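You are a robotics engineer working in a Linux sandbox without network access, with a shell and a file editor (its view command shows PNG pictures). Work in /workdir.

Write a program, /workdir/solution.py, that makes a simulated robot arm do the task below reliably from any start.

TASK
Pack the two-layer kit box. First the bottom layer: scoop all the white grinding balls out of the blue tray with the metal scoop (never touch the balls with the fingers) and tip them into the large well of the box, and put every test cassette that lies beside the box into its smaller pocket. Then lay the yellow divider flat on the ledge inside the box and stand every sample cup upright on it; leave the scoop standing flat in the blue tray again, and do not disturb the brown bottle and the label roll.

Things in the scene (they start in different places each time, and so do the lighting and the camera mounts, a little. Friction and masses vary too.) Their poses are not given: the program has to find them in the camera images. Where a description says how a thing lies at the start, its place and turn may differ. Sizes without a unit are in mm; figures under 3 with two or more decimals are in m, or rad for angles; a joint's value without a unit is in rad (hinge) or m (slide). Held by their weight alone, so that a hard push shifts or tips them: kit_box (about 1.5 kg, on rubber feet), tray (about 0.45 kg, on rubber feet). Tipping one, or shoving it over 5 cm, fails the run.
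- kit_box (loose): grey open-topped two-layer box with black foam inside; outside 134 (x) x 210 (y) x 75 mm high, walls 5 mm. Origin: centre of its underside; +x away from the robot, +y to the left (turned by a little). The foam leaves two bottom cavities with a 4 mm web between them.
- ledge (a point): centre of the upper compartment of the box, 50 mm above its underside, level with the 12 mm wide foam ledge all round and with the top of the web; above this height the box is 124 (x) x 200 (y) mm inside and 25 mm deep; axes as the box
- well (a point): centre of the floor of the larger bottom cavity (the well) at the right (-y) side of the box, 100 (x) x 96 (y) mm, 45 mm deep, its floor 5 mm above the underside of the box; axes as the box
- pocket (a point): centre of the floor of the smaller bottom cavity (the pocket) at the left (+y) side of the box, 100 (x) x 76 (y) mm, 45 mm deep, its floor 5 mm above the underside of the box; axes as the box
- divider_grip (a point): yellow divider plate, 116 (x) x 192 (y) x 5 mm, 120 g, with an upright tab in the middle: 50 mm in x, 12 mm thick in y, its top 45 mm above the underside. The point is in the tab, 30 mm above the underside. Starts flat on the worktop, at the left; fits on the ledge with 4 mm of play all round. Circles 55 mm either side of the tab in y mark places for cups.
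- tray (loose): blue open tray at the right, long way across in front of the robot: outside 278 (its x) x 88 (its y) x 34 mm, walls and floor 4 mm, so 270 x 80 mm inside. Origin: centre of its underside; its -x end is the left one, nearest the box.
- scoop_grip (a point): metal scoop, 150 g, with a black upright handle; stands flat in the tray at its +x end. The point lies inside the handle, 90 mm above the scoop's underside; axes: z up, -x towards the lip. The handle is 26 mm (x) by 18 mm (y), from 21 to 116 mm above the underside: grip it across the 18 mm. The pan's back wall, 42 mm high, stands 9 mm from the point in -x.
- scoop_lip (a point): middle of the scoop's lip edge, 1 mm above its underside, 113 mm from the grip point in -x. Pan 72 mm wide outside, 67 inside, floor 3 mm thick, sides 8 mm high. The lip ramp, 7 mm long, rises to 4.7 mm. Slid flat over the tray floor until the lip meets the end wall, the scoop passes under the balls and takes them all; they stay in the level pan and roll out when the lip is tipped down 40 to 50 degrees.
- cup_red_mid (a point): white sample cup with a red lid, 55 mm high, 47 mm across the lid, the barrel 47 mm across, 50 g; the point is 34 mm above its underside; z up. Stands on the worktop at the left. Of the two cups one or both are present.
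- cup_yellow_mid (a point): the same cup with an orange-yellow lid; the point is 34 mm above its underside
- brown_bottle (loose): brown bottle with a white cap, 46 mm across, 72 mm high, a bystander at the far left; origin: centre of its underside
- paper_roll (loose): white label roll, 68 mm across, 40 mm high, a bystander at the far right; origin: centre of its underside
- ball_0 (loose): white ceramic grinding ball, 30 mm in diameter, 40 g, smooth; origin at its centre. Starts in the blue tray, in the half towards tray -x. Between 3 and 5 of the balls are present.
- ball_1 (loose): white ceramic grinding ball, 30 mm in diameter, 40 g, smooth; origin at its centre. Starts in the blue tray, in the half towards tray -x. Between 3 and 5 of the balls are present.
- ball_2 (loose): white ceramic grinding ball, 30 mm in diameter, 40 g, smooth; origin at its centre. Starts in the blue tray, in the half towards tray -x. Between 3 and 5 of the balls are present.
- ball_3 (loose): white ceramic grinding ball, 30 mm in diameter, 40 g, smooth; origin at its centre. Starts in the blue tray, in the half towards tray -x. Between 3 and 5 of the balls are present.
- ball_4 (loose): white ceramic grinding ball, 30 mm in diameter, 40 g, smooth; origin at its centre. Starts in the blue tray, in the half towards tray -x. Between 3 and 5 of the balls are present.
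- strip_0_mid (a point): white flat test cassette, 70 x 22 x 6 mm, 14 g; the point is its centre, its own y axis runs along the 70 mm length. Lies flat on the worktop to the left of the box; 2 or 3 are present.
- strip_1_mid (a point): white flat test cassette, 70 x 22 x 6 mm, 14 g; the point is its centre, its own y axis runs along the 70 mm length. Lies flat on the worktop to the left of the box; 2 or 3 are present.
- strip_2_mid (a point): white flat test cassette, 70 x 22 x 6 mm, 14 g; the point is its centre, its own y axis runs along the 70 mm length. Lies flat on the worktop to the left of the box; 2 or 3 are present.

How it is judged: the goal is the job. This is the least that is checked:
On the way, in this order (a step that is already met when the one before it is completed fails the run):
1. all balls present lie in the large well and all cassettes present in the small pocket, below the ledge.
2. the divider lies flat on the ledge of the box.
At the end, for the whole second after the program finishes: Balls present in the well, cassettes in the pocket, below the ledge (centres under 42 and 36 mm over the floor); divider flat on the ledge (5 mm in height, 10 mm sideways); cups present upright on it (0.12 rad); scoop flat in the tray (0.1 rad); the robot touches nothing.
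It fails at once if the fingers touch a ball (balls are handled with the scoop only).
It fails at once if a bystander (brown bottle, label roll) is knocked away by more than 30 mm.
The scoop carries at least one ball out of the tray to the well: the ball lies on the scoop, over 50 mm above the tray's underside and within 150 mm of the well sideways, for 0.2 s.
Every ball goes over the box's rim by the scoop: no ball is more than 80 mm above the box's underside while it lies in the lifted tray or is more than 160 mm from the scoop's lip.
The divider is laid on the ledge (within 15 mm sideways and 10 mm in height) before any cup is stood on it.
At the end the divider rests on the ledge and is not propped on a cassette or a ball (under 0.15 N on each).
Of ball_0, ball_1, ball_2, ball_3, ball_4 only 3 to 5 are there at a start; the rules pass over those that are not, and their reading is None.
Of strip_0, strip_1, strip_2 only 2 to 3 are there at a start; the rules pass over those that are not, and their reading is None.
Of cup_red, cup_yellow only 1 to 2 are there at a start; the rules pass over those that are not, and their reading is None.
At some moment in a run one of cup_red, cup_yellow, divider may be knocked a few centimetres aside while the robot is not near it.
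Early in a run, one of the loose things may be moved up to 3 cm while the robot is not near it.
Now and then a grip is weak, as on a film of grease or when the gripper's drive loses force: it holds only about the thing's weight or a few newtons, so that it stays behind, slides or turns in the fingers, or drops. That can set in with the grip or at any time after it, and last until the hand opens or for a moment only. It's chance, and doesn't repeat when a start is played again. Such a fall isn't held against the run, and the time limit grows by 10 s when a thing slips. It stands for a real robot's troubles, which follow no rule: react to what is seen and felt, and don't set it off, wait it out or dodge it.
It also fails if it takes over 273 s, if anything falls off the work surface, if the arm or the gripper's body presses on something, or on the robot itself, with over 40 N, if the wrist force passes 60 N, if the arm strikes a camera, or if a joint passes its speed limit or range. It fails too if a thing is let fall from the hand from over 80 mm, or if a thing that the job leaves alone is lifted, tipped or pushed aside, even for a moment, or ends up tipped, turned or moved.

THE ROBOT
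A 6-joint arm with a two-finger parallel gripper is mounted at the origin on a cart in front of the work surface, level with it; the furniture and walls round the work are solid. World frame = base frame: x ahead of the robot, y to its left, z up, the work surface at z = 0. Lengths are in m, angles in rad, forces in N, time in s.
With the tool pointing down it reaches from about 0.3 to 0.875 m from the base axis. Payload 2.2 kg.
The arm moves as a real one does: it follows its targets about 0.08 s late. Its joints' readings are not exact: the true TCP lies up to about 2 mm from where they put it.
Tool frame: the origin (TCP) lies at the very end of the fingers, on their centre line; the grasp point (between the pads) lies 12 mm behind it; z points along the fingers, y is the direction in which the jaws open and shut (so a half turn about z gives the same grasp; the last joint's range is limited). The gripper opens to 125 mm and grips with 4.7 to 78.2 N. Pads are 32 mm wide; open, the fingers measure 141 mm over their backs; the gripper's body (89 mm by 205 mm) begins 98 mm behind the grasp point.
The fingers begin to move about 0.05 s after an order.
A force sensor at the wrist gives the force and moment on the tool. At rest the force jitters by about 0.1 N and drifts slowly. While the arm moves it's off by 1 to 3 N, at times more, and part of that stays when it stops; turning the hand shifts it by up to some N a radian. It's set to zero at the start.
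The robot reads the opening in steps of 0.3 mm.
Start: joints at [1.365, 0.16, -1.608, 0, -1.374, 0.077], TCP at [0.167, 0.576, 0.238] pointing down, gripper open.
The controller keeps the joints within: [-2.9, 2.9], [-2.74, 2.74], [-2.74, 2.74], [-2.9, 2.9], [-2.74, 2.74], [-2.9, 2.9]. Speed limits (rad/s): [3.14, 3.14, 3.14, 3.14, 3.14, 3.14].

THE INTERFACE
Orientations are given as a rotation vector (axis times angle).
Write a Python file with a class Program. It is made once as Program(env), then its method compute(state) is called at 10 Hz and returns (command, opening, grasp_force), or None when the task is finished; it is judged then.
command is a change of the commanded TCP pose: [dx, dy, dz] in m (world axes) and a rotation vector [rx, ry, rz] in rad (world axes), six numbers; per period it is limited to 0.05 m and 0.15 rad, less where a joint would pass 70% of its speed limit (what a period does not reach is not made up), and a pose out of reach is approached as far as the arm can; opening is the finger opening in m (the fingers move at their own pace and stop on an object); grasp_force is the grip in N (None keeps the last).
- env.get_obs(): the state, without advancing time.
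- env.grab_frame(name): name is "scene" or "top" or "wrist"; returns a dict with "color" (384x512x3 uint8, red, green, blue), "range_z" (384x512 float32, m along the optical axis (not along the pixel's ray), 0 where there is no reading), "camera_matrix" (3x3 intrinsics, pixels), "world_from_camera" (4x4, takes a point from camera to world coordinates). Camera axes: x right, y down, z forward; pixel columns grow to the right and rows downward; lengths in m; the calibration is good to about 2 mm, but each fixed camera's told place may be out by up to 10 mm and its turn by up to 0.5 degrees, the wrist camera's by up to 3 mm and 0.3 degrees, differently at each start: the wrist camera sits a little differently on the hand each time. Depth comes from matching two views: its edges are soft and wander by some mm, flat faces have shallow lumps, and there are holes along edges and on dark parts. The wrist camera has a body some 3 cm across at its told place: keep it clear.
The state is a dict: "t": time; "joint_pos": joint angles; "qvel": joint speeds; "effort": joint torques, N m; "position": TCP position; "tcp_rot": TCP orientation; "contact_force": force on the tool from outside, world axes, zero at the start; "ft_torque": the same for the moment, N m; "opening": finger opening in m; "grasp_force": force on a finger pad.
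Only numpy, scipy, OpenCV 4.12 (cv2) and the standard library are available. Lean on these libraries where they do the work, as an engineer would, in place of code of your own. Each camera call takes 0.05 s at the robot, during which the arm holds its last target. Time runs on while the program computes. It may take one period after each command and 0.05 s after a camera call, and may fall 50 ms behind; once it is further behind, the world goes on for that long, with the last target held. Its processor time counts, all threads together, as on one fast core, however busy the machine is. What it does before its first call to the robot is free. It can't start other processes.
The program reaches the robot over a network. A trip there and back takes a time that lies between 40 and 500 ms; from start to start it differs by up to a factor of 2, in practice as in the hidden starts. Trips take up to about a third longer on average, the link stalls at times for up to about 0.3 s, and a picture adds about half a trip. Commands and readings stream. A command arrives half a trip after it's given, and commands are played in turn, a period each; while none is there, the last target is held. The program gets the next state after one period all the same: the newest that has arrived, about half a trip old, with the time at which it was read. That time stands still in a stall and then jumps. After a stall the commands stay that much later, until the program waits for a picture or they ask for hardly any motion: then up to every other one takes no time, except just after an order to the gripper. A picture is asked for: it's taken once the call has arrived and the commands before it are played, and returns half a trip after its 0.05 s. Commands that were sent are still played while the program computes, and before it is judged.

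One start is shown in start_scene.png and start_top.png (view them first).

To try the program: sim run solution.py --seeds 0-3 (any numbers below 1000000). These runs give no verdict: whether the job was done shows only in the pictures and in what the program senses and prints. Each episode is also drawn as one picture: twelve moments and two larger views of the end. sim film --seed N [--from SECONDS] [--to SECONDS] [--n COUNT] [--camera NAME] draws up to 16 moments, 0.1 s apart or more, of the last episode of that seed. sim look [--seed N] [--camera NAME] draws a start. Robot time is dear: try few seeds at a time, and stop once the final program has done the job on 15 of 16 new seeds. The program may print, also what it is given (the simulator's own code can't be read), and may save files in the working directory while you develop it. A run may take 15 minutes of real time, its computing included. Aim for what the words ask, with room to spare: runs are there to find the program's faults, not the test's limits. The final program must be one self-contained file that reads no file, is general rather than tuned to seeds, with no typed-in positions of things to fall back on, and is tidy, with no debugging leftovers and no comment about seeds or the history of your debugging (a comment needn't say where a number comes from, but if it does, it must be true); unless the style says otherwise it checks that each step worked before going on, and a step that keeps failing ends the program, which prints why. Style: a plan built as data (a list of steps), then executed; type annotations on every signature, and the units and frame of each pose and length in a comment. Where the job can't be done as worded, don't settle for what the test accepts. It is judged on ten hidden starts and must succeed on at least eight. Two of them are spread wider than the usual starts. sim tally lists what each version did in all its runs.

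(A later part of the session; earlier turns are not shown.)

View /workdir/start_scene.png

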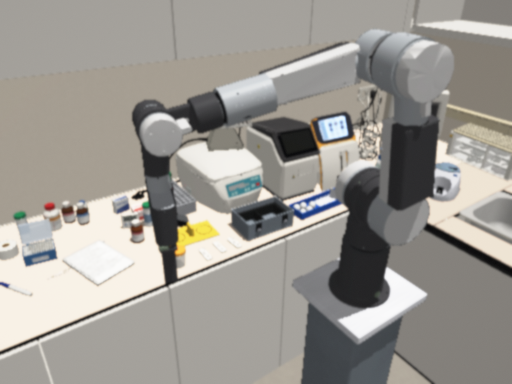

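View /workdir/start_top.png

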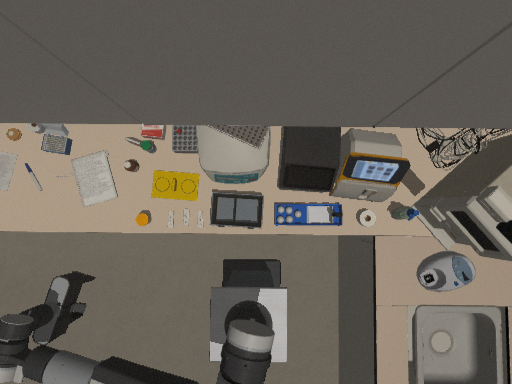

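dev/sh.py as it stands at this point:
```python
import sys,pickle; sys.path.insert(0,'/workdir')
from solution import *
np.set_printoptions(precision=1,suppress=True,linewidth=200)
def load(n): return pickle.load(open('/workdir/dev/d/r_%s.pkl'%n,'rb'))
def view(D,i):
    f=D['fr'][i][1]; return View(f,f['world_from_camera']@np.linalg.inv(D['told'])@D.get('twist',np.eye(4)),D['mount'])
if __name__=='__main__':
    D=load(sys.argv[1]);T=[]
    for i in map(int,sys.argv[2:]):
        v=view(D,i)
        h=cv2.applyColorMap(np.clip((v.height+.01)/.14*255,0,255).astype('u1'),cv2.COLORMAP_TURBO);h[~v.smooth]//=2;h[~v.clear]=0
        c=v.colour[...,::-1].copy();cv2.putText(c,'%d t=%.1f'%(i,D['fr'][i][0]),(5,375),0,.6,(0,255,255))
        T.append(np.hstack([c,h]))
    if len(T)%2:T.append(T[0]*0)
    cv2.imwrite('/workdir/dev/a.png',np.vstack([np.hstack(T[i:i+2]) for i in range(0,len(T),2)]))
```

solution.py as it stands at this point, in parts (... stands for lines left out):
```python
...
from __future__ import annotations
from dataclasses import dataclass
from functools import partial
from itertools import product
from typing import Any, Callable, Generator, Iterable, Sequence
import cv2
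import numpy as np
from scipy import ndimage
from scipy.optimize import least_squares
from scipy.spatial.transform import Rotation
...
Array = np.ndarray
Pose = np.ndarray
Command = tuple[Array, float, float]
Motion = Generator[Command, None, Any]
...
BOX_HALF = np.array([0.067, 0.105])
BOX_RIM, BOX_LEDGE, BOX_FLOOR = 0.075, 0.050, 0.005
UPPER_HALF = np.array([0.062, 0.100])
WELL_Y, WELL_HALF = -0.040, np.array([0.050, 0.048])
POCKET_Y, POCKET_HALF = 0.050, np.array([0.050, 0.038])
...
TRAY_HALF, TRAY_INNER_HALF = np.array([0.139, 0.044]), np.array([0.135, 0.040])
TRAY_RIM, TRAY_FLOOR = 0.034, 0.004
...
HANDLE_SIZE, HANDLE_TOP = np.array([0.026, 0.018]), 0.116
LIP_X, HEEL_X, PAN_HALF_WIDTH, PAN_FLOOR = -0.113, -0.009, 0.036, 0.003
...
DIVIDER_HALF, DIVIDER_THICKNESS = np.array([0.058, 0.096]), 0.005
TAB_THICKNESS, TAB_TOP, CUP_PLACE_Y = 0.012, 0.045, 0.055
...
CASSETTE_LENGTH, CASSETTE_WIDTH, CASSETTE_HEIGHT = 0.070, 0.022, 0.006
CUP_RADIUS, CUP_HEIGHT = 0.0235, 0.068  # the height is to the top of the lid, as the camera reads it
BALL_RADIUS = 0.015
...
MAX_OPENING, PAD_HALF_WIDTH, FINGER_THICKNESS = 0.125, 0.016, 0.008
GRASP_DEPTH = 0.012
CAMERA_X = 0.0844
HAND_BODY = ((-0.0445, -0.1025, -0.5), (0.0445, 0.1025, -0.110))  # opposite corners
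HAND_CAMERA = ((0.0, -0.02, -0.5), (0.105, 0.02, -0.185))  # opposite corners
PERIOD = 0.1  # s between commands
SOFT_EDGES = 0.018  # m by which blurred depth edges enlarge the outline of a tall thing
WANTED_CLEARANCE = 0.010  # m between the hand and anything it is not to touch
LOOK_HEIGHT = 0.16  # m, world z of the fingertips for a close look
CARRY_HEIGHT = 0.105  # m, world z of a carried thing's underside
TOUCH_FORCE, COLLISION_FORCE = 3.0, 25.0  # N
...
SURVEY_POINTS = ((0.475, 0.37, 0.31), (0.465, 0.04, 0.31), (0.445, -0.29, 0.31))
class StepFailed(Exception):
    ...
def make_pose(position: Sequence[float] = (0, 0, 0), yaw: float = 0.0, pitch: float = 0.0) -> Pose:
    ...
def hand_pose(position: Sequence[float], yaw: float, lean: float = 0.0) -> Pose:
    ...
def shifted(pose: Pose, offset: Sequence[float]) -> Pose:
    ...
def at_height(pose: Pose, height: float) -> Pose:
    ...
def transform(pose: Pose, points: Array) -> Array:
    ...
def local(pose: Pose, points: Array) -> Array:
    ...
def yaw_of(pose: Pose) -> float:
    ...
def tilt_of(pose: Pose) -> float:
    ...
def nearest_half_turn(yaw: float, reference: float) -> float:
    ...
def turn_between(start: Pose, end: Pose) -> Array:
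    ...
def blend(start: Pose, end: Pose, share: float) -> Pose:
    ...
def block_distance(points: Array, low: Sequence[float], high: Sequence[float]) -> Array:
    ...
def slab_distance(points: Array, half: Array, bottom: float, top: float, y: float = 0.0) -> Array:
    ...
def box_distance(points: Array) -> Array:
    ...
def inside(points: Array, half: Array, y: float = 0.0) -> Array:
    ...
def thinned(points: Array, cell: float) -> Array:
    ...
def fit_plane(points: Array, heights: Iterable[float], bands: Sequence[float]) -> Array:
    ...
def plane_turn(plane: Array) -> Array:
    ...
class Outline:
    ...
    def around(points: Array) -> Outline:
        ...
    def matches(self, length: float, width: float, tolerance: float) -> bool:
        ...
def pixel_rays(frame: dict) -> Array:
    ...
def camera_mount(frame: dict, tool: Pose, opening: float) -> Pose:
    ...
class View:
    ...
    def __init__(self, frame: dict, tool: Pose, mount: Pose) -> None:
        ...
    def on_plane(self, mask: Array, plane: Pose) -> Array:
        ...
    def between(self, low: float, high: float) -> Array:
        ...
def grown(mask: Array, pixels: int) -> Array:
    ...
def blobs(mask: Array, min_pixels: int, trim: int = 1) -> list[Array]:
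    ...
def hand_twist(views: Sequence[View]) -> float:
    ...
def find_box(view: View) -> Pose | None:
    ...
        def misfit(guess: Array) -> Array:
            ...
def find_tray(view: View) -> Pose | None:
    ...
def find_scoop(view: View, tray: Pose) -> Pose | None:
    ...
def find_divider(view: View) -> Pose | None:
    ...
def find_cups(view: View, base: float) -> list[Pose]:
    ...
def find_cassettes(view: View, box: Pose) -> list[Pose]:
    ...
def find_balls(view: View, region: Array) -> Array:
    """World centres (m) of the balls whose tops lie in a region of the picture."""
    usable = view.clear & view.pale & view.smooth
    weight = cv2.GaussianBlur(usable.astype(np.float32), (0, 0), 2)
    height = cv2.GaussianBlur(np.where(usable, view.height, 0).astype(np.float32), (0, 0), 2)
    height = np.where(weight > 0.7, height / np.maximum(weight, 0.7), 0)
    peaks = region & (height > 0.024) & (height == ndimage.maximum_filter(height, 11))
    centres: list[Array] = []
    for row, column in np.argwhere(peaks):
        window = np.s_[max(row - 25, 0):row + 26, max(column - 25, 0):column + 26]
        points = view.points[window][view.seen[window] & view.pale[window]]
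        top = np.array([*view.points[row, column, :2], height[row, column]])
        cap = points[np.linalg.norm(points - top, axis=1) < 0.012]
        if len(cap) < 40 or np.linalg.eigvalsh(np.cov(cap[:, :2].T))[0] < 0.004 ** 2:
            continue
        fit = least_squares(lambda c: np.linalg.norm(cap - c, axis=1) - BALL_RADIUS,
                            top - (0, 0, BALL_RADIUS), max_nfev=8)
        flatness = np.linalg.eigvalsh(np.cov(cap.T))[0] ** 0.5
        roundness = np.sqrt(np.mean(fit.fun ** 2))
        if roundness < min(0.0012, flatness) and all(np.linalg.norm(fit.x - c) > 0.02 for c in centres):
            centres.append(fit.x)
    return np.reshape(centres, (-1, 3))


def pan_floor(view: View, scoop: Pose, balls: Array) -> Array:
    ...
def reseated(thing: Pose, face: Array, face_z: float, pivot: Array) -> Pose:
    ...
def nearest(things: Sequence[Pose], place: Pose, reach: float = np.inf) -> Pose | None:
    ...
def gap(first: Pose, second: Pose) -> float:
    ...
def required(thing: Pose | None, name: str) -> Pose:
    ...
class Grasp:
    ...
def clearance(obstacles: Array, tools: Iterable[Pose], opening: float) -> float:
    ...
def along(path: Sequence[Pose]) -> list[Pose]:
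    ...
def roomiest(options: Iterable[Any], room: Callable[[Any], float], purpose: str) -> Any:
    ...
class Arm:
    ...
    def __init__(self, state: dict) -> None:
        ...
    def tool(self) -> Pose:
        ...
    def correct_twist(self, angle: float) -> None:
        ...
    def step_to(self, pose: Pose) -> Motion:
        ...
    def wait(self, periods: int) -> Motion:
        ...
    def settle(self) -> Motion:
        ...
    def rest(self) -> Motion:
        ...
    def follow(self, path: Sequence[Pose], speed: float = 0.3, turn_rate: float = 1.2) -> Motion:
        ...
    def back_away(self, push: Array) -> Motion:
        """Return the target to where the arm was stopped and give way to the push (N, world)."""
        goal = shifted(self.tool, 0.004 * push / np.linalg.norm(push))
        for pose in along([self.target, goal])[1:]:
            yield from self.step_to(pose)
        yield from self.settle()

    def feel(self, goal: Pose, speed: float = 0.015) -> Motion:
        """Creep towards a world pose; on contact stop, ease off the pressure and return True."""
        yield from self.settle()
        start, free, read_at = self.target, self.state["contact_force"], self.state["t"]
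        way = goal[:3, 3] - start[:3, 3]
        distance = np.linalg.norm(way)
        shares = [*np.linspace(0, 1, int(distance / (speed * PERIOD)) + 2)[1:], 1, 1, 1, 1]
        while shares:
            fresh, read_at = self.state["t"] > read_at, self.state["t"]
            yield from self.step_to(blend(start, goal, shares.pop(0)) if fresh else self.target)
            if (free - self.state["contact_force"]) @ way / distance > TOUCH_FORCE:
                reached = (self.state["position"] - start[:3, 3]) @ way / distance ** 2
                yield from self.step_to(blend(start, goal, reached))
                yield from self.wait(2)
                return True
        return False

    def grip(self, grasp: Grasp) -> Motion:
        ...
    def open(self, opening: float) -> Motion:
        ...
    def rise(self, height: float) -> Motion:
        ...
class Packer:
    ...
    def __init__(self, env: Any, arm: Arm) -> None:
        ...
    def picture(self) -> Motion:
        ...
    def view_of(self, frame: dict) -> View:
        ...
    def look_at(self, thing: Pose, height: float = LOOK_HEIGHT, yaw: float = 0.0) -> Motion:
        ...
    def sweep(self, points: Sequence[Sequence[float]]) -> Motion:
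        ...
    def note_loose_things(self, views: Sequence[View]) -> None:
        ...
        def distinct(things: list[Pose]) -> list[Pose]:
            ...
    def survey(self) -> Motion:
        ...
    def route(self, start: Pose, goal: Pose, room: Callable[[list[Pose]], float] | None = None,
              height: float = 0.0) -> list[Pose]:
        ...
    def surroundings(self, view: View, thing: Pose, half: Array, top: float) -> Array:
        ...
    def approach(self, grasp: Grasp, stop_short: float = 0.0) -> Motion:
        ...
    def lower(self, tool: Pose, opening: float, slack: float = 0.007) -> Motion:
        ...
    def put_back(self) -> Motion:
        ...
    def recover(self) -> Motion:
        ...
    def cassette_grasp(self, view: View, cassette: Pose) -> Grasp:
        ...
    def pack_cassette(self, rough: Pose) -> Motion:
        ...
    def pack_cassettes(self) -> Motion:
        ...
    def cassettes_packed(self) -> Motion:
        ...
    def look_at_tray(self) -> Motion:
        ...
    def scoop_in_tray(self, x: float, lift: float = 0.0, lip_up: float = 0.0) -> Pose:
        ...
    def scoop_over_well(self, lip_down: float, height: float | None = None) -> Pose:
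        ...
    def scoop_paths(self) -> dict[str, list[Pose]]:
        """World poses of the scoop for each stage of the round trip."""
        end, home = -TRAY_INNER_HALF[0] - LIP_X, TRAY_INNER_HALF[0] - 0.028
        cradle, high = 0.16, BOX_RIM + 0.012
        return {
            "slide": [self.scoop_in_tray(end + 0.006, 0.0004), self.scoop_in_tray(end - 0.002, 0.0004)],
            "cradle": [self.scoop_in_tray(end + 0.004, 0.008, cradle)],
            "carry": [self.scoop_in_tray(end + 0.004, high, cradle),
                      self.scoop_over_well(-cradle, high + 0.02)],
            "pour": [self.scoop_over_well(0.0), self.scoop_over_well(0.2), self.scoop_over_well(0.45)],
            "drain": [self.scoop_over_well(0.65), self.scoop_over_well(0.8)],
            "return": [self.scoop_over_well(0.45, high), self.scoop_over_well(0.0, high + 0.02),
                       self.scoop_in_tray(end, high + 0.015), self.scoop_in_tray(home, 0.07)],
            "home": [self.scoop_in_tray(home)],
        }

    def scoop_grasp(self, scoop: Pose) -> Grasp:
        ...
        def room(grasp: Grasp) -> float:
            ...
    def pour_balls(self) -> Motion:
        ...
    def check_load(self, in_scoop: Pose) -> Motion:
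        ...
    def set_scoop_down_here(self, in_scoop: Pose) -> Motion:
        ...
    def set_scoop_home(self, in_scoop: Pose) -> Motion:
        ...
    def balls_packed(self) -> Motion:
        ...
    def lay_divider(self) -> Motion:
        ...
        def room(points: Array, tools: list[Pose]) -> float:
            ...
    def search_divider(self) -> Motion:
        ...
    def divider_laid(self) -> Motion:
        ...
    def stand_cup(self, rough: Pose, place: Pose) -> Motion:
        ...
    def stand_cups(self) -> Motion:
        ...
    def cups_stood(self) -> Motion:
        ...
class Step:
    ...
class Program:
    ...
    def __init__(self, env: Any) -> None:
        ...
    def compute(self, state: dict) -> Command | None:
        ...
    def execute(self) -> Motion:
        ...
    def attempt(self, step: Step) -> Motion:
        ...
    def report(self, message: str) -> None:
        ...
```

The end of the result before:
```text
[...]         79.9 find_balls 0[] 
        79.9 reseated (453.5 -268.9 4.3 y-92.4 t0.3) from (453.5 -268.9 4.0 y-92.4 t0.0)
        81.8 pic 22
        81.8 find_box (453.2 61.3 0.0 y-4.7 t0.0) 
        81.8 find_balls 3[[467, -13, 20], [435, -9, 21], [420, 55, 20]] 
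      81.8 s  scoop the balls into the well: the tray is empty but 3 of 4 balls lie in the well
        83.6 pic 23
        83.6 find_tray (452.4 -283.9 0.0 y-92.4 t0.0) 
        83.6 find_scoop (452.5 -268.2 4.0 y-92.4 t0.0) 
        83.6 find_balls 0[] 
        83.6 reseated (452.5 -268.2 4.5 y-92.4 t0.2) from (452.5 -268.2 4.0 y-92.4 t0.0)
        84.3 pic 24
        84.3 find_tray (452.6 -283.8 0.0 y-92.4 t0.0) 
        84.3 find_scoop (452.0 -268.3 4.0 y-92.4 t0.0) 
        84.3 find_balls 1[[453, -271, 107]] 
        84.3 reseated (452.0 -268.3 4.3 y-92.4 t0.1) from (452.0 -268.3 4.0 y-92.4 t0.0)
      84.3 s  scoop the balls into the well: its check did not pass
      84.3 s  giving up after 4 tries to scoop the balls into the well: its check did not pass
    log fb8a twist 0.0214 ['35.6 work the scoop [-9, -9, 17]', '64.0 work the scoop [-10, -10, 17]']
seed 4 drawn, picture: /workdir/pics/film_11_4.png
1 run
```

```bash
cd /workdir; python3 dev/sh.py fb8a 4 6 9 10 11 12 14 16; cat > dev/ft.py <<'E'
from sh import *
D=load(sys.argv[1]);a,b=map(float,sys.argv[2:4])
for st,T,w in D['log']:
    if a<=st['t']<=b: print('%.2f'%st['t'],T[:3,3]*1e3,st['position']*1e3,'F',st['contact_force'],'M',st['ft_torque']*100,'o %.1f g %.1f'%(st['opening']*1e3,st['grasp_force']))
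E
python3 dev/ft.py fb8a 37.5 45; sim film --seed 4 --from 44 --to 52 --n 16 --camera wrist
```

View /workdir/dev/a.png

```text
37.52 [ 446.4 -407.6   72. ] [ 447.3 -407.6   72.3] F [0.8 5.1 0.6] M [11.2 -4.6 -4.2] o 50.1 g 0.0
37.65 [ 446.4 -407.6   72. ] [ 447.  -407.3   71.9] F [ 0.7  5.6 -0.3] M [15.4 -0.1 -5. ] o 50.1 g 0.0
37.74 [ 446.4 -407.6   72. ] [ 447.2 -407.7   72.2] F [0.8 5.4 0.3] M [12.4 -2.9 -4.9] o 37.1 g 0.0
37.84 [ 446.4 -407.6   72. ] [ 447.3 -407.7   72.1] F [ 1.3  4.9 -1.2] M [  2.9 -13.7  -4.9] o 25.7 g 74.9
37.95 [ 446.6 -405.9   72.1] [ 447.1 -407.6   72.1] F [ 0.5  5.2 -0.9] M [ 7.   0.9 -4.5] o 25.7 g 74.9
38.05 [ 446.8 -402.6   72.2] [ 447.  -407.5   72. ] F [ 0.6  5.3 -1.2] M [ 8.3 -2.8 -5.6] o 25.7 g 74.9
38.14 [ 447.2 -397.6   72.3] [ 446.7 -407.3   72.2] F [ 0.3  5.  -1.1] M [ 7.  -1.  -4.9] o 25.7 g 74.9
38.24 [ 447.5 -392.6   72.4] [ 446.4 -405.2   72.3] F [-0.   5.  -1.4] M [ 3.5  0.6 -4.6] o 25.7 g 74.9
38.33 [ 447.7 -387.6   72.4] [ 446.8 -401.5   72.5] F [ 0.6  4.6 -1.9] M [ 3.9 -1.5 -4.6] o 25.7 g 74.9
38.43 [ 447.9 -382.6   72.4] [ 447.6 -395.5   72.8] F [ 0.8  5.5 -1.1] M [ 9.7 -2.2 -5. ] o 25.7 g 74.9
38.53 [ 448.1 -377.6   72.4] [ 448.1 -390.6   72.9] F [-0.1  5.1 -0.9] M [ 5.8 -2.4 -4.9] o 25.7 g 74.9
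38.65 [ 448.3 -372.6   72.4] [ 448.5 -384.6   72.8] F [ 0.3  4.6 -2.2] M [ 9.4 -2.4 -4.1] o 25.7 g 74.9
38.74 [ 448.6 -367.7   72.4] [ 448.6 -380.    72.7] F [-0.   5.7 -1.6] M [ 8.5 -0.5 -5.4] o 25.7 g 74.9
38.83 [ 448.8 -362.7   72.4] [ 448.9 -375.5   72.8] F [-0.2  5.3 -1.5] M [ 8.5 -1.  -4.8] o 25.7 g 74.9
38.93 [ 449.  -357.7   72.4] [ 449.1 -370.5   72.8] F [ 0.4  4.7 -1.7] M [ 8.7 -0.6 -5. ] o 25.7 g 74.9
39.04 [ 449.2 -352.7   72.4] [ 449.4 -366.4   72.8] F [ 0.4  4.7 -0.9] M [ 2.2 -4.3 -4. ] o 25.7 g 74.9
39.15 [ 449.4 -347.7   72.4] [ 449.5 -361.5   72.7] F [ 0.9  5.2 -1.4] M [12.5 -3.1 -4.6] o 25.7 g 74.9
39.24 [ 449.7 -342.7   72.4] [ 449.6 -356.9   72.7] F [-0.   5.6 -1.9] M [ 4.7  1.1 -4.8] o 25.7 g 74.9
39.35 [ 449.9 -337.7   72.4] [ 449.9 -351.4   72.8] F [ 0.5  5.3 -1.2] M [ 7.7 -0.1 -5.7] o 25.7 g 74.9
39.44 [ 450.1 -332.7   72.4] [ 450.1 -346.8   72.8] F [ 0.2  5.2 -1.7] M [ 7.5 -2.4 -5.4] o 25.7 g 74.9
39.55 [ 450.3 -327.7   72.4] [ 450.3 -341.4   72.8] F [ 0.8  4.5 -1. ] M [10.  -1.9 -4.2] o 25.7 g 74.9
39.65 [ 450.5 -322.7   72.4] [ 450.6 -336.4   72.8] F [ 0.8  5.6 -1.7] M [ 6.9 -1.6 -5.2] o 25.7 g 74.9
39.74 [ 450.8 -317.7   72.4] [ 450.8 -331.8   72.8] F [ 0.3  5.6 -1.9] M [ 9.  -1.5 -4.8] o 25.7 g 74.9
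39.85 [ 451.  -312.7   72.4] [ 451.  -326.4   72.8] F [ 0.5  5.6 -1.1] M [ 7.8 -2.4 -4.1] o 25.7 g 74.9
39.95 [ 451.2 -307.7   72.4] [ 451.2 -321.5   72.8] F [ 0.2  5.5 -1.7] M [-0.7 -0.3 -3.6] o 25.7 g 74.9
40.04 [ 451.4 -302.7   72.4] [ 451.4 -317.    72.7] F [ 0.5  5.4 -1.7] M [-6.2 -0.5 -3.4] o 25.7 g 74.9
40.14 [ 451.6 -297.7   72.4] [ 451.6 -311.9   72.7] F [ 0.3  4.9 -2.2] M [-1.5 -1.3 -3.5] o 25.7 g 74.9
40.19 [ 451.8 -292.7   72.4] [ 451.7 -309.4   72.7] F [ 0.1  5.2 -2.3] M [-9.4 -1.8 -5. ] o 25.7 g 74.9
40.34 [ 452.1 -287.7   72.4] [ 452.1 -302.    72.7] F [ 0.4  4.6 -1.7] M [-13.   -2.1  -5.3] o 25.7 g 74.9
40.44 [ 452.3 -282.7   72.4] [ 452.2 -296.8   72.7] F [ 0.4  5.1 -1.7] M [-3.9 -0.3 -4.6] o 25.7 g 74.9
40.54 [ 452.5 -278.1   72.4] [ 452.4 -291.8   72.7] F [ 0.4  5.2 -3.3] M [-30.    0.1  -6.1] o 25.7 g 74.9
40.64 [ 452.6 -275.2   72.4] [ 452.8 -287.    72.7] F [ 0.9  5.7 -3. ] M [-22.9  -0.6  -5.9] o 25.7 g 74.9
40.73 [ 452.7 -273.9   72.4] [ 452.8 -282.4   72.6] F [ 0.8  4.8 -3.1] M [-17.9   0.3  -5. ] o 25.7 g 74.9
40.83 [ 452.7 -273.9   72.4] [ 453.  -277.6   72.7] F [ 0.2  5.4 -3. ] M [ 1.1 -0.8 -4.6] o 25.7 g 74.9
40.93 [ 452.7 -273.9   72.4] [ 453.2 -274.7   72.7] F [ 0.5  5.8 -2.7] M [ 6.8 -0.1 -4.3] o 25.7 g 74.9
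41.05 [ 452.7 -273.9   72.4] [ 453.3 -273.6   72.7] F [ 0.4  5.7 -2.4] M [ 2.8  0.2 -4.6] o 25.7 g 74.9
41.15 [ 452.7 -272.9   72.4] [ 453.3 -273.7   72.7] F [ 0.1  5.3 -2.6] M [-1.1  0.9 -5.7] o 25.7 g 74.9
41.24 [ 452.8 -271.9   72.4] [ 453.3 -273.7   72.7] F [ 0.7  5.1 -2.2] M [ 1.7  0.1 -4.3] o 25.7 g 74.9
41.35 [ 452.8 -270.9   72.4] [ 453.3 -273.6   72.7] F [ 0.9  4.8 -2.5] M [-0.1 -4.  -5.1] o 25.7 g 74.9
41.44 [ 452.9 -269.9   72.4] [ 453.2 -272.9   72.6] F [ 0.5  5.1 -2.8] M [ 1.9 -0.5 -5.1] o 25.7 g 74.9
41.53 [ 452.9 -268.9   72.4] [ 453.2 -271.9   72.6] F [ 0.6  5.  -2.4] M [ 2.8 -1.2 -5. ] o 25.7 g 74.9
41.63 [ 452.9 -267.9   72.4] [ 453.3 -270.8   72.6] F [ 0.3  5.3 -2.3] M [ 1.  -1.5 -4.6] o 25.7 g 74.9
41.75 [ 453.  -266.9   72.4] [ 453.5 -269.6   72.6] F [ 0.2  5.5 -2.3] M [ 3.7 -1.9 -4.1] o 25.7 g 74.9
41.82 [ 453.  -265.9   72.4] [ 453.5 -268.9   72.7] F [ 0.7  5.6 -2.7] M [ 4.1 -2.9 -4.9] o 25.7 g 74.9
41.94 [ 453.  -265.9   72.4] [ 453.7 -268.3   72.9] F [-0.   3.1 -2.2] M [-59.5  14.1  -2.1] o 25.7 g 74.9
42.05 [ 453.  -265.9   72.4] [ 453.8 -267.6   73. ] F [-0.1  2.9 -2.5] M [-72.    9.8  -4.5] o 25.7 g 74.9
42.14 [ 453.  -265.9   72.4] [ 453.8 -266.7   73. ] F [ 0.5  3.2 -2.3] M [-67.9   6.1  -6.1] o 25.7 g 74.9
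42.24 [ 453.  -265.9   72.4] [ 453.9 -266.6   72.9] F [ 0.3  2.9 -2.1] M [-67.6   4.7  -6.4] o 25.7 g 74.9
42.35 [ 453.  -266.5   72.4] [ 453.9 -266.5   72.9] F [ 0.2  2.5 -2. ] M [-79.7   9.7  -5.1] o 25.7 g 74.9
42.44 [ 453.  -266.5   72.4] [ 453.9 -266.4   72.9] F [ 0.   2.9 -2.4] M [-73.6   9.9  -4.8] o 25.7 g 74.9
42.54 [ 453.  -266.5   72.4] [ 453.9 -266.1   72.8] F [ 0.4  3.  -2.3] M [-70.2  10.3  -3.9] o 25.7 g 74.9
42.64 [ 453.  -267.3   72.7] [ 453.9 -266.1   72.8] F [ 0.2  2.7 -2.1] M [-73.7  10.6  -4.1] o 25.7 g 74.9
42.74 [ 452.9 -269.    73.2] [ 454.  -266.1   72.8] F [ 0.3  2.7 -2.2] M [-76.5  10.6  -4.9] o 25.7 g 74.9
42.84 [ 452.8 -271.5   74.1] [ 454.  -265.7   72.7] F [ 1.4  3.1 -2.6] M [-78.3  -3.3  -8.7] o 25.7 g 74.9
42.95 [ 452.7 -274.    74.9] [ 453.  -265.3   72.1] F [ 0.2  4.1 -2.9] M [-46.1   0.7  -7. ] o 25.7 g 74.9
43.05 [ 452.6 -276.6   75.7] [ 452.9 -266.8   72.9] F [ 0.5  6.9 -2.5] M [10.8 -1.2 -4.8] o 25.7 g 74.9
43.15 [ 452.4 -279.1   76.5] [ 453.2 -270.8   74. ] F [ 0.1  4.8 -2.4] M [-15.6  -0.2  -5.1] o 25.7 g 74.9
43.24 [ 452.4 -281.1   77.2] [ 453.  -273.4   74.7] F [ 0.4  4.9 -2.7] M [-13.8   0.2  -4.6] o 25.7 g 74.9
43.34 [ 452.3 -282.3   77.6] [ 452.8 -276.1   75.4] F [ 0.5  4.6 -2.9] M [-18.6   1.1  -4.2] o 25.7 g 74.9
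43.44 [ 452.3 -282.6   77.7] [ 452.7 -279.2   76.2] F [ 0.3  4.4 -1.9] M [-31.5   0.4  -4.4] o 25.7 g 74.9
43.54 [ 452.3 -282.6   77.7] [ 452.8 -281.6   77. ] F [ 0.9  3.7 -2.3] M [-38.1  -2.   -5.8] o 25.7 g 74.9
43.64 [ 452.3 -282.6   77.7] [ 452.7 -282.7   77.4] F [ 0.4  4.5 -2.2] M [-38.4  -0.3  -6. ] o 25.7 g 74.9
43.74 [ 452.5 -282.6   82. ] [ 452.7 -282.6   77.7] F [ 0.7  4.9 -2.2] M [-33.4   0.4  -4.8] o 25.7 g 74.9
44.04 [ 452.5 -282.6   90.7] [ 452.7 -282.4   77.8] F [ 0.8  4.9 -2.3] M [-37.7  -2.9  -4.7] o 25.7 g 74.9
44.12 [ 452.5 -282.6  103.7] [ 451.8 -281.6   79. ] F [ 0.6  4.9 -3.3] M [-33.8   6.5  -2.9] o 25.7 g 74.9
44.23 [ 452.4 -282.6  116.7] [ 452.1 -281.4   86.7] F [-0.2  4.7 -4.2] M [-35.1   3.6  -4.1] o 25.7 g 74.9
44.33 [ 452.4 -282.6  129.7] [ 452.7 -281.9   99. ] F [-0.7  4.9 -2.6] M [-29.5   7.5  -3.4] o 25.7 g 74.9
44.43 [ 452.3 -282.6  142.7] [ 453.7 -282.7  112.2] F [ 0.5  4.6 -2.3] M [-38.   -7.1  -5.6] o 25.7 g 74.9
44.52 [ 452.  -278.6  151.7] [ 453.1 -282.4  122.8] F [ 0.1  4.5 -1.9] M [-32.9   3.8  -3.4] o 25.7 g 74.9
44.63 [ 451.2 -270.3  156.3] [ 453.  -282.4  137.8] F [ 0.5  4.1 -3.3] M [-34.4   1.8  -4. ] o 25.7 g 74.9
44.74 [ 450.1 -257.7  156.6] [ 452.8 -281.7  149.8] F [ 0.3  3.4 -1.4] M [-48.5   1.3  -5.2] o 25.7 g 74.9
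44.84 [ 448.9 -244.8  156.6] [ 452.8 -275.5  156.6] F [ 0.5  4.8 -1.6] M [-40.2  -4.2  -5.5] o 25.7 g 74.9
44.94 [ 447.8 -231.8  156.5] [ 451.5 -264.2  158.6] F [-0.4  4.2 -1.8] M [-44.4  -4.7  -5.7] o 25.7 g 74.9
picture: /workdir/pics/part_0_4.png
```

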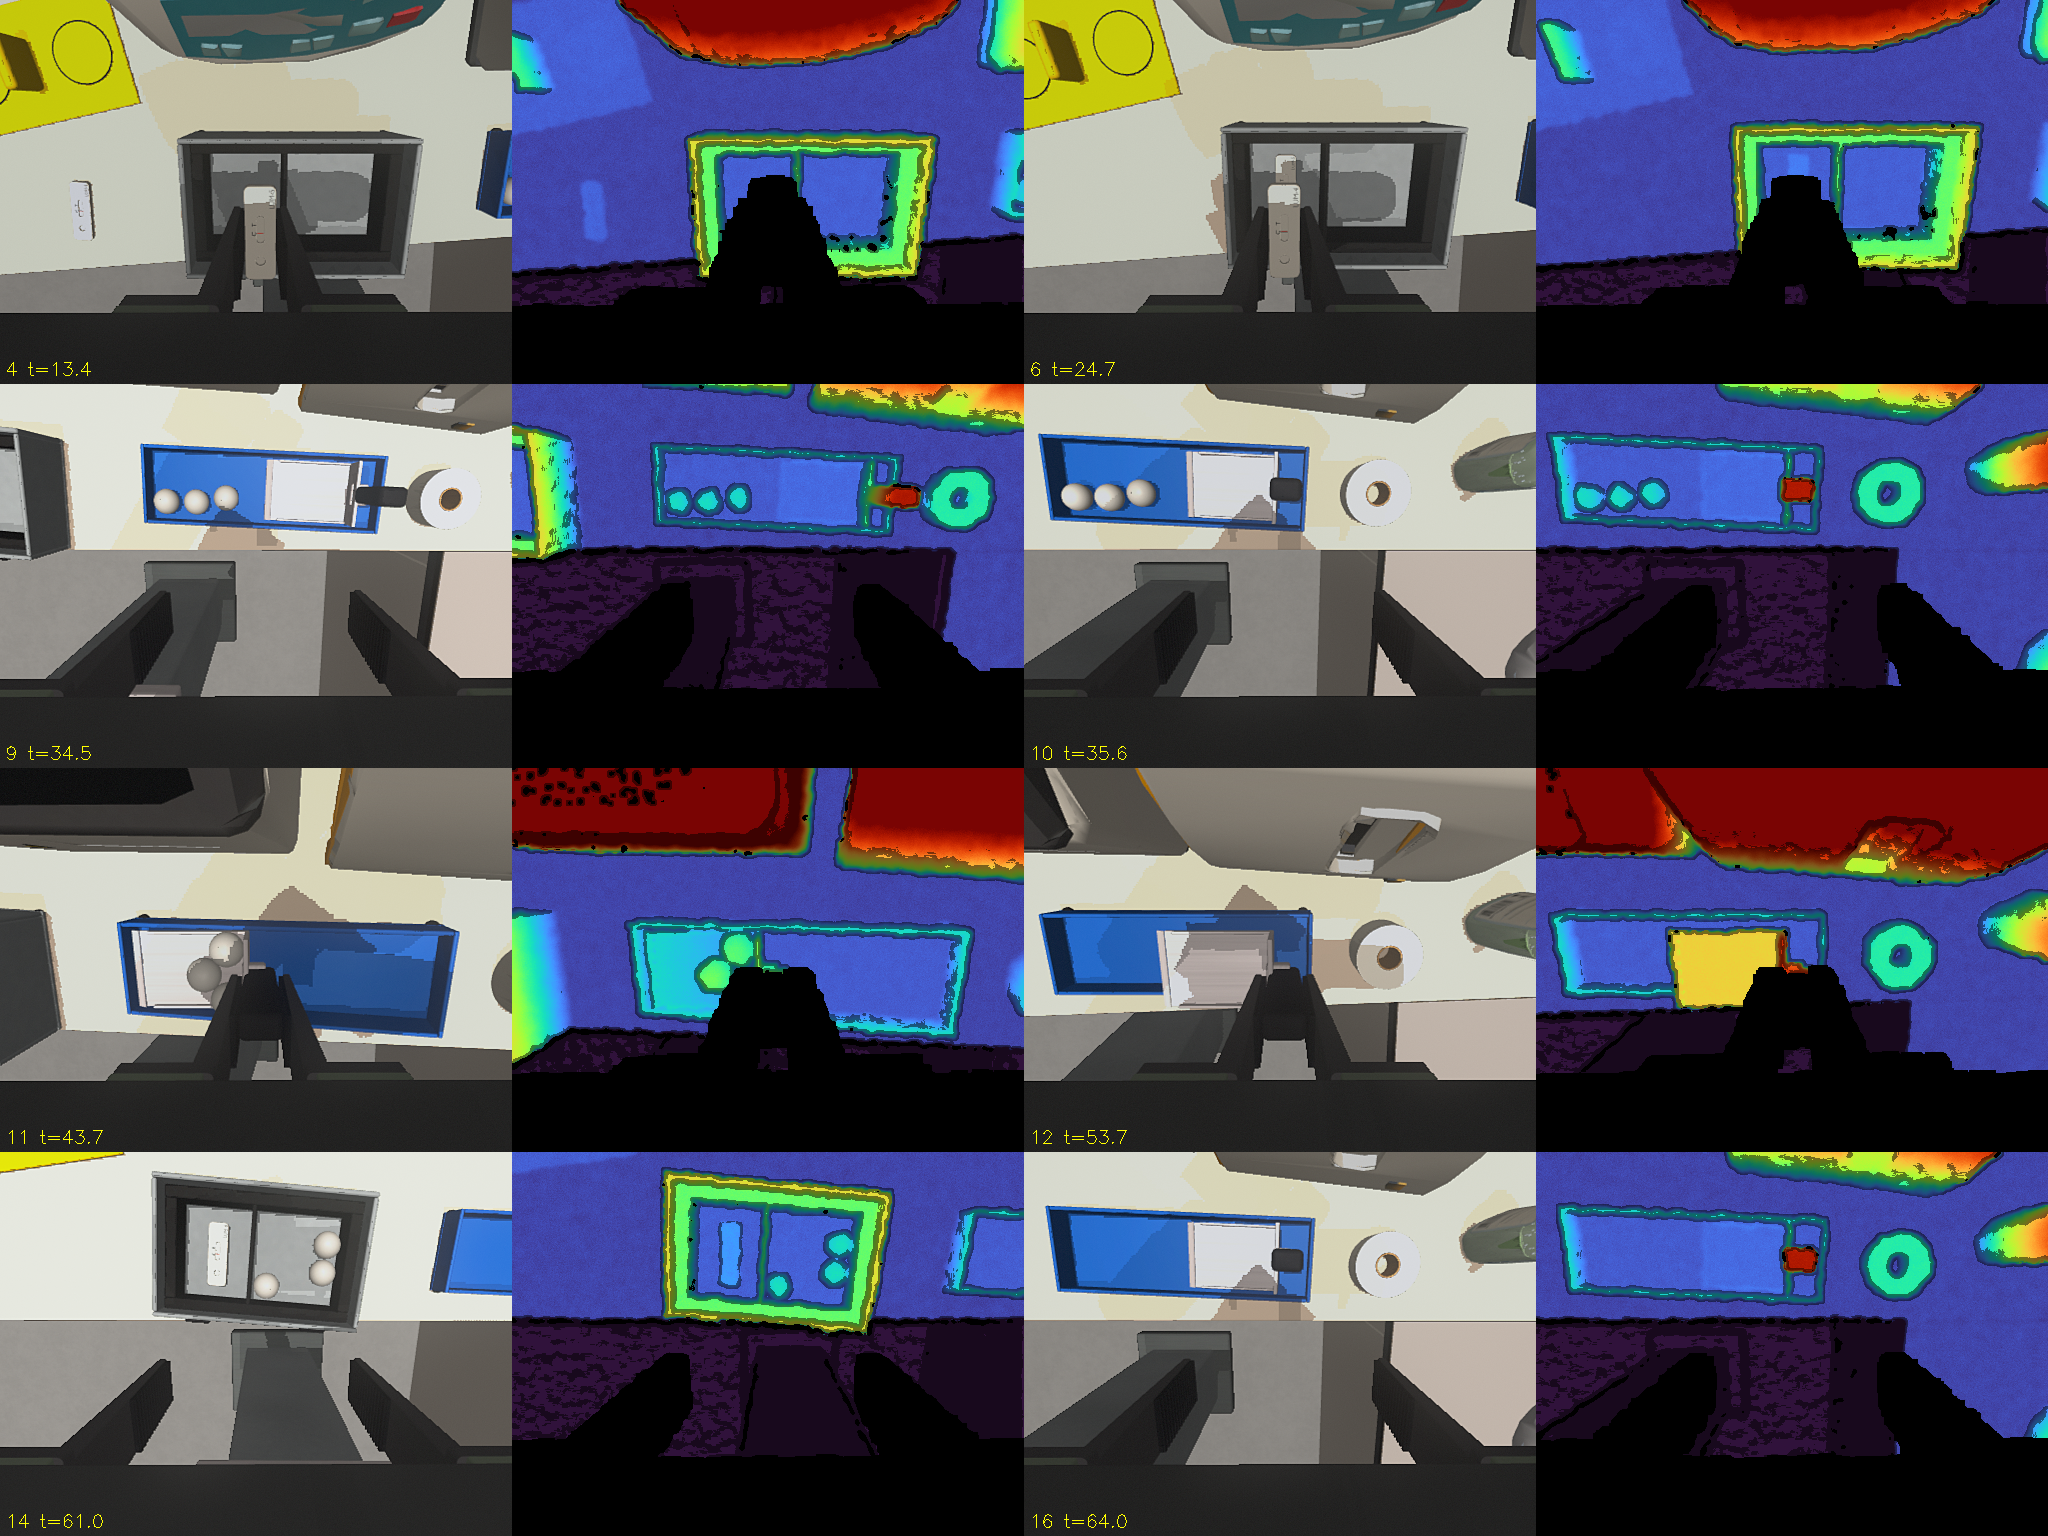

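```bash
cd /workdir; python3 - <<'E'
s=open('solution.py').read()
def rep(a,b,n=1):
    global s
    assert s.count(a)>=1,a
    s=s.replace(a,b)
rep("peaks = region & (height > 0.024) & (height ==","peaks = region & (height > 0.024) & (height < BOX_RIM) & (height ==")
rep("self.scoop_in_tray(end - 0.002, 0.0004)","self.scoop_in_tray(end + 0.0005, 0.0004)")
rep("def feel(self, goal: Pose, speed: float = 0.015)","def feel(self, goal: Pose, speed: float = 0.01)")
open('solution.py','w').write(s)
s=open('dev/dbg.py').read()
rep("            H=[","            F=np.array([np.linalg.norm(x[0]['contact_force']) for x in s.log]);print('forces>14',[(round(s.log[i][0]['t'],1),round(F[i])) for i in range(1,len(F)-1) if F[i]>14 and F[i]==F[max(0,i-10):i+10].max()])\n            H=[")
open('dev/dbg.py','w').write(s)
E
sim run dev/dbg.py --seeds 6-7 | grep -v ' pic '
```

```text
seed 6: ran (119.67 s, 1.03 s of it while the program computed)
  peaks (forces smoothed over 0.04 s; joint_speed as a share of its limit): {'wrist_N': 22.8, 'joint_speed': 0.42}
  printed:
        5.1 find_box (472.1 13.0 0.0 y-1.4 t0.0) 
        5.1 find_tray (486.2 -277.0 0.0 y-91.2 t0.0) 
        5.1 find_divider (591.9 328.5 0.1 y5.5 t0.1) 
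        5.1 find_cassettes ['(463.3 201.5 0.0 y66.7 t0.0)', '(403.7 432.9 0.0 y78.5 t0.0)'] 
        5.1 find_cassettes ['(464.1 200.5 0.0 y66.1 t0.0)', '(404.8 432.3 0.0 y78.5 t0.0)'] 
        5.1 find_cups ['(503.9 488.2 0.5 y0.0 t0.0)', '(462.4 322.9 0.3 y0.0 t0.0)'] 
        5.1 find_cups ['(462.3 319.0 0.6 y0.0 t0.0)'] 
       5.1 s  done: survey the bench
        8.3 find_cassettes ['(464.4 202.7 0.0 y68.1 t0.0)', '(404.3 434.4 0.0 y77.0 t0.0)'] 
        8.3 grip a cassette [34]
        12.2 feel True left [-0.   0.  -5.4]
        15.1 find_box (472.8 13.3 0.0 y-1.3 t0.0) 
        18.9 feel True left [ 0.   0.  -3.2]
        21.9 find_cassettes ['(403.7 434.6 0.0 y77.0 t0.0)'] 
        21.9 grip a cassette [50]
        26.0 feel True left [ 0.  -0.  -5.5]
        29.2 find_box (472.7 13.3 0.0 y-1.3 t0.0) 
        32.7 feel True left [ 0.   0.  -3.9]
        37.6 find_box (472.5 13.0 0.0 y-1.4 t0.0) 
        37.6 find_cassettes [] 
        37.6 find_cassettes [] 
        37.6 find_cups [] 
        37.6 find_cups ['(514.0 533.9 0.7 y0.0 t0.0)', '(462.3 321.1 0.5 y0.0 t0.0)'] 
      37.6 s  done: put the cassettes into the pocket
        39.4 find_tray (486.3 -276.9 0.0 y-91.2 t0.0) 
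        39.4 find_scoop (483.5 -388.3 4.0 y-91.2 t0.0) 
        39.4 find_balls 4[[509, -199, 19], [507, -160, 19], [486, -232, 19], [472, -160, 19]] 
        39.4 reseated (483.5 -388.3 4.4 y-91.2 t0.3) from (483.5 -388.3 4.0 y-91.2 t0.0)
        40.4 find_scoop (483.9 -391.1 4.0 y-91.2 t0.0) 
        40.4 work the scoop [-34, -31, -7, 21]
        47.0 feel False left [0. 0. 0.]
        48.3 find_balls 2[[509, -209, 38], [465, -204, 38]] 
        57.5 reseated (483.4 -383.3 74.1 y-91.2 t0.4) from (483.7 -383.4 73.7 y-91.2 t0.3)
        61.2 feel True left [ 0.   0.  -3.8]
        63.2 find_tray (486.3 -276.9 0.0 y-91.2 t0.0) 
        63.2 find_scoop (483.8 -382.4 4.0 y-91.2 t0.0) 
        63.2 find_balls 0[] 
        63.2 reseated (483.8 -382.4 4.5 y-91.2 t0.0) from (483.8 -382.4 4.0 y-91.2 t0.0)
        64.9 find_box (472.6 13.3 0.0 y-1.3 t0.0) 
        64.9 find_balls 4[[503, 5, 20], [458, -17, 20], [459, -58, 20], [439, 7, 20]] 
      64.9 s  done: scoop the balls into the well
        66.7 find_divider (592.3 328.5 0.0 y5.5 t0.1) 
        66.7 find_divider (592.3 328.5 0.0 y5.5 t0.1) 
        66.7 grip the divider [25]
        66.7 lift the divider [18]
        66.7 move the hand [-11, 11]
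      70.5 s  lay the divider on the ledge: it slipped out of the fingers
        72.2 find_divider None 
      72.2 s  lay the divider on the ledge: its check did not pass
        74.0 find_divider (591.2 327.8 0.0 y5.7 t0.1) 
        74.0 find_divider (591.2 327.8 0.0 y5.7 t0.1) 
        74.0 grip the divider [25]
        74.0 lift the divider [19]
        74.0 move the hand [-11, 11]
        80.0 reseated (473.7 13.7 106.9 y-1.3 t0.3) from (473.6 13.7 106.8 y-1.3 t0.3)
        83.2 feel True left [ 0.   0.  -4.6]
        85.0 find_divider (472.3 13.0 50.5 y-1.3 t0.0) 
      85.0 s  done: lay the divider on the ledge
        86.8 find_cups ['(510.7 527.8 0.4 y0.0 t0.0)', '(462.1 322.5 0.5 y0.0 t0.0)'] 
        86.8 grip a cup [-7, 1, -2, -2, 7, -1, -2, 1, -2, -2, 7, -1]
        92.4 reseated (471.4 -41.7 120.5 y-1.3 t0.5) from (471.5 -41.8 120.4 y-1.3 t0.3)
        96.1 feel True left [ 0.   0.  -4.1]
        99.6 find_cups ['(512.7 536.3 0.5 y0.0 t0.0)'] 
        99.6 grip a cup [-9, -3, 1, 0, 1, -2, -2, -1, 1, 0, 1, -2]
     100.1 s  stand the cups on the divider: there is no room to grip a cup
        102.6 find_cups ['(470.9 -42.5 56.0 y0.0 t0.0)'] 
        104.3 find_cassettes [] 
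        104.3 find_cassettes [] 
        104.3 find_cups [] 
        104.3 find_cups ['(513.6 534.2 0.7 y0.0 t0.0)'] 
     104.3 s  stand the cups on the divider: its check did not pass
        106.2 find_cups ['(512.4 537.2 0.5 y0.0 t0.0)'] 
        106.2 grip a cup [-6, 2, 2, 0, 3, -2, -2, 2, 2, 0, 3, -2]
        112.5 reseated (475.2 68.4 121.6 y-1.3 t0.6) from (475.2 68.3 121.5 y-1.3 t0.4)
        116.4 feel True left [ 0.   0.  -4.1]
        118.2 find_cups ['(473.6 65.3 55.9 y0.0 t0.0)', '(470.7 -43.2 55.9 y0.0 t0.0)'] 
     118.2 s  done: stand the cups on the divider
    log 15b7 twist 0.0187 ['40.4 work the scoop [-34, -31, -7, 21]']
    forces>14 [(18.8, 22), (98.4, 14), (116.3, 20)]
    weak force 5 [69.5]
seed 7: ran (107.91 s, 1.26 s of it while the program computed)
  peaks (forces smoothed over 0.04 s; joint_speed as a share of its limit): {'wrist_N': 17.99, 'joint_speed': 0.49}
  printed:
        4.8 find_box (465.7 28.4 0.0 y-3.2 t0.0) 
        4.8 find_tray (445.6 -283.7 0.0 y-87.3 t0.0) 
        4.8 find_divider (582.0 307.0 0.0 y4.6 t0.2) 
        4.8 find_cassettes ['(422.9 232.5 0.0 y171.2 t0.0)', '(423.2 379.4 0.0 y103.9 t0.0)'] 
        4.8 find_cassettes ['(424.1 229.4 0.0 y171.3 t0.0)', '(422.3 376.5 0.0 y104.2 t0.0)'] 
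        4.8 find_cups ['(533.3 457.3 0.2 y0.0 t0.0)', '(427.8 479.8 -0.0 y0.0 t0.0)'] 
        4.8 find_cups [] 
       4.8 s  done: survey the bench
        8.2 find_cassettes ['(423.1 231.6 0.0 y172.4 t0.0)', '(421.9 380.5 0.0 y102.2 t0.0)'] 
        8.2 grip a cassette [35]
        11.4 feel True left [ 0.   0.  -5.4]
        13.9 find_box (466.2 29.1 0.0 y-2.7 t0.0) 
        17.6 feel True left [ 0.   0.  -3.3]
        20.2 find_cassettes ['(422.0 382.2 0.0 y103.9 t0.0)'] 
        20.2 grip a cassette [50]
        24.5 feel True left [ 0.   0.  -5.4]
        27.6 find_box (466.3 29.2 0.0 y-2.8 t0.0) 
        31.1 feel True left [ 0.   0.  -5.1]
        36.0 find_box (465.9 28.7 0.0 y-3.0 t0.0) 
        36.0 find_cassettes [] 
        36.0 find_cassettes [] 
        36.0 find_cups [] 
        36.0 find_cups ['(534.7 458.7 0.2 y0.0 t0.0)'] 
      36.0 s  done: put the cassettes into the pocket
        37.8 find_tray (442.8 -283.7 0.0 y-87.2 t0.0) 
        37.8 find_scoop (446.7 -394.6 4.0 y-87.2 t0.0) 
        37.8 find_balls 5[[459, -201, 19], [460, -170, 19], [441, -244, 19], [416, -205, 19], [416, -170, 19]] 
        37.8 reseated (446.7 -394.6 4.3 y-87.2 t0.2) from (446.7 -394.6 4.0 y-87.2 t0.0)
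        38.9 find_scoop (447.2 -399.1 4.0 y-87.2 t0.0) 
        38.9 work the scoop [0, 1, 25]
        45.7 feel False left [0. 0. 0.]
        46.8 find_balls 4[[463, -215, 37], [448, -241, 34], [446, -191, 41], [426, -214, 37]] 
        56.3 reseated (447.9 -389.5 74.5 y-87.2 t0.3) from (448.3 -389.3 74.8 y-87.2 t0.5)
        60.0 feel True left [ 0.   0.  -3.5]
        62.1 find_tray (442.8 -283.9 0.0 y-87.2 t0.0) 
        62.1 find_scoop (448.4 -386.9 4.0 y-87.2 t0.0) 
        62.1 find_balls 0[] 
        62.1 reseated (448.4 -386.9 4.4 y-87.2 t0.0) from (448.4 -386.9 4.0 y-87.2 t0.0)
        63.8 find_box (465.9 28.7 0.0 y-3.0 t0.0) 
        63.8 find_balls 5[[499, 18, 20], [495, -44, 20], [465, -43, 20], [465, 22, 20], [445, -21, 20]] 
      63.8 s  done: scoop the balls into the well
        65.7 find_divider (582.0 306.6 0.1 y4.7 t0.0) 
        65.7 find_divider (582.0 306.6 0.1 y4.7 t0.0) 
        65.7 grip the divider [13]
        65.7 lift the divider [16]
        65.7 move the hand [-7, 11]
        71.5 reseated (466.2 29.4 105.8 y-3.0 t0.3) from (466.2 29.4 106.7 y-3.0 t0.5)
        74.9 feel True left [ 0.   0.  -4.3]
        76.6 find_divider (466.0 27.9 50.3 y-2.8 t0.0) 
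      76.6 s  done: lay the divider on the ledge
        78.9 find_cups ['(533.6 460.3 0.1 y0.0 t0.0)'] 
        78.9 grip a cup [-6, 1, 1, 0, 1, -9, -2, 1, 1, 0, 1, -2]
      79.3 s  stand the cups on the divider: there is no room to grip a cup
        81.4 find_cups [] 
        83.3 find_cassettes [] 
        83.3 find_cassettes [] 
        83.3 find_cups [] 
        83.3 find_cups ['(532.4 458.5 0.3 y0.0 t0.0)'] 
      83.3 s  stand the cups on the divider: its check did not pass
        84.9 find_cups ['(533.9 460.6 0.2 y0.0 t0.0)'] 
        84.9 grip a cup [1, 5, 2, 1, 3, -5, 1, 5, 2, 1, 3, -2]
        90.2 reseated (469.2 81.7 120.3 y-2.9 t0.2) from (469.2 81.8 121.1 y-2.9 t0.4)
        94.0 feel True left [ 0.   0.  -3.6]
        95.8 find_cups ['(468.3 80.5 55.4 y0.0 t0.0)'] 
        97.8 find_cassettes [] 
        97.8 find_cassettes [] 
        97.8 find_cups [] 
        97.8 find_cups [] 
      97.8 s  stand the cups on the divider: its check did not pass
        100.2 find_cups ['(468.5 80.5 55.4 y0.0 t0.0)'] 
        102.1 find_cassettes [] 
        102.1 find_cassettes [] 
        102.1 find_cups [] 
        102.1 find_cups [] 
     102.1 s  stand the cups on the divider: its check did not pass
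        104.4 find_cups ['(467.7 80.1 55.5 y0.0 t0.0)'] 
        106.2 find_cassettes [] 
        106.2 find_cassettes [] 
        106.2 find_cups [] 
        106.2 find_cups [] 
     106.2 s  stand the cups on the divider: its check did not pass
     106.2 s  giving up after 4 tries to stand the cups on the divider: its check did not pass
    log f463 twist 0.0201 ['38.9 work the scoop [0, 1, 25]']
    forces>14 [(11.3, 19), (17.6, 15), (24.4, 14), (31.0, 18), (59.9, 15), (74.8, 15)]
seed 6 drawn, picture: /workdir/pics/film_13_6.png
seed 7 drawn, picture: /workdir/pics/film_13_7.png
2 run
```

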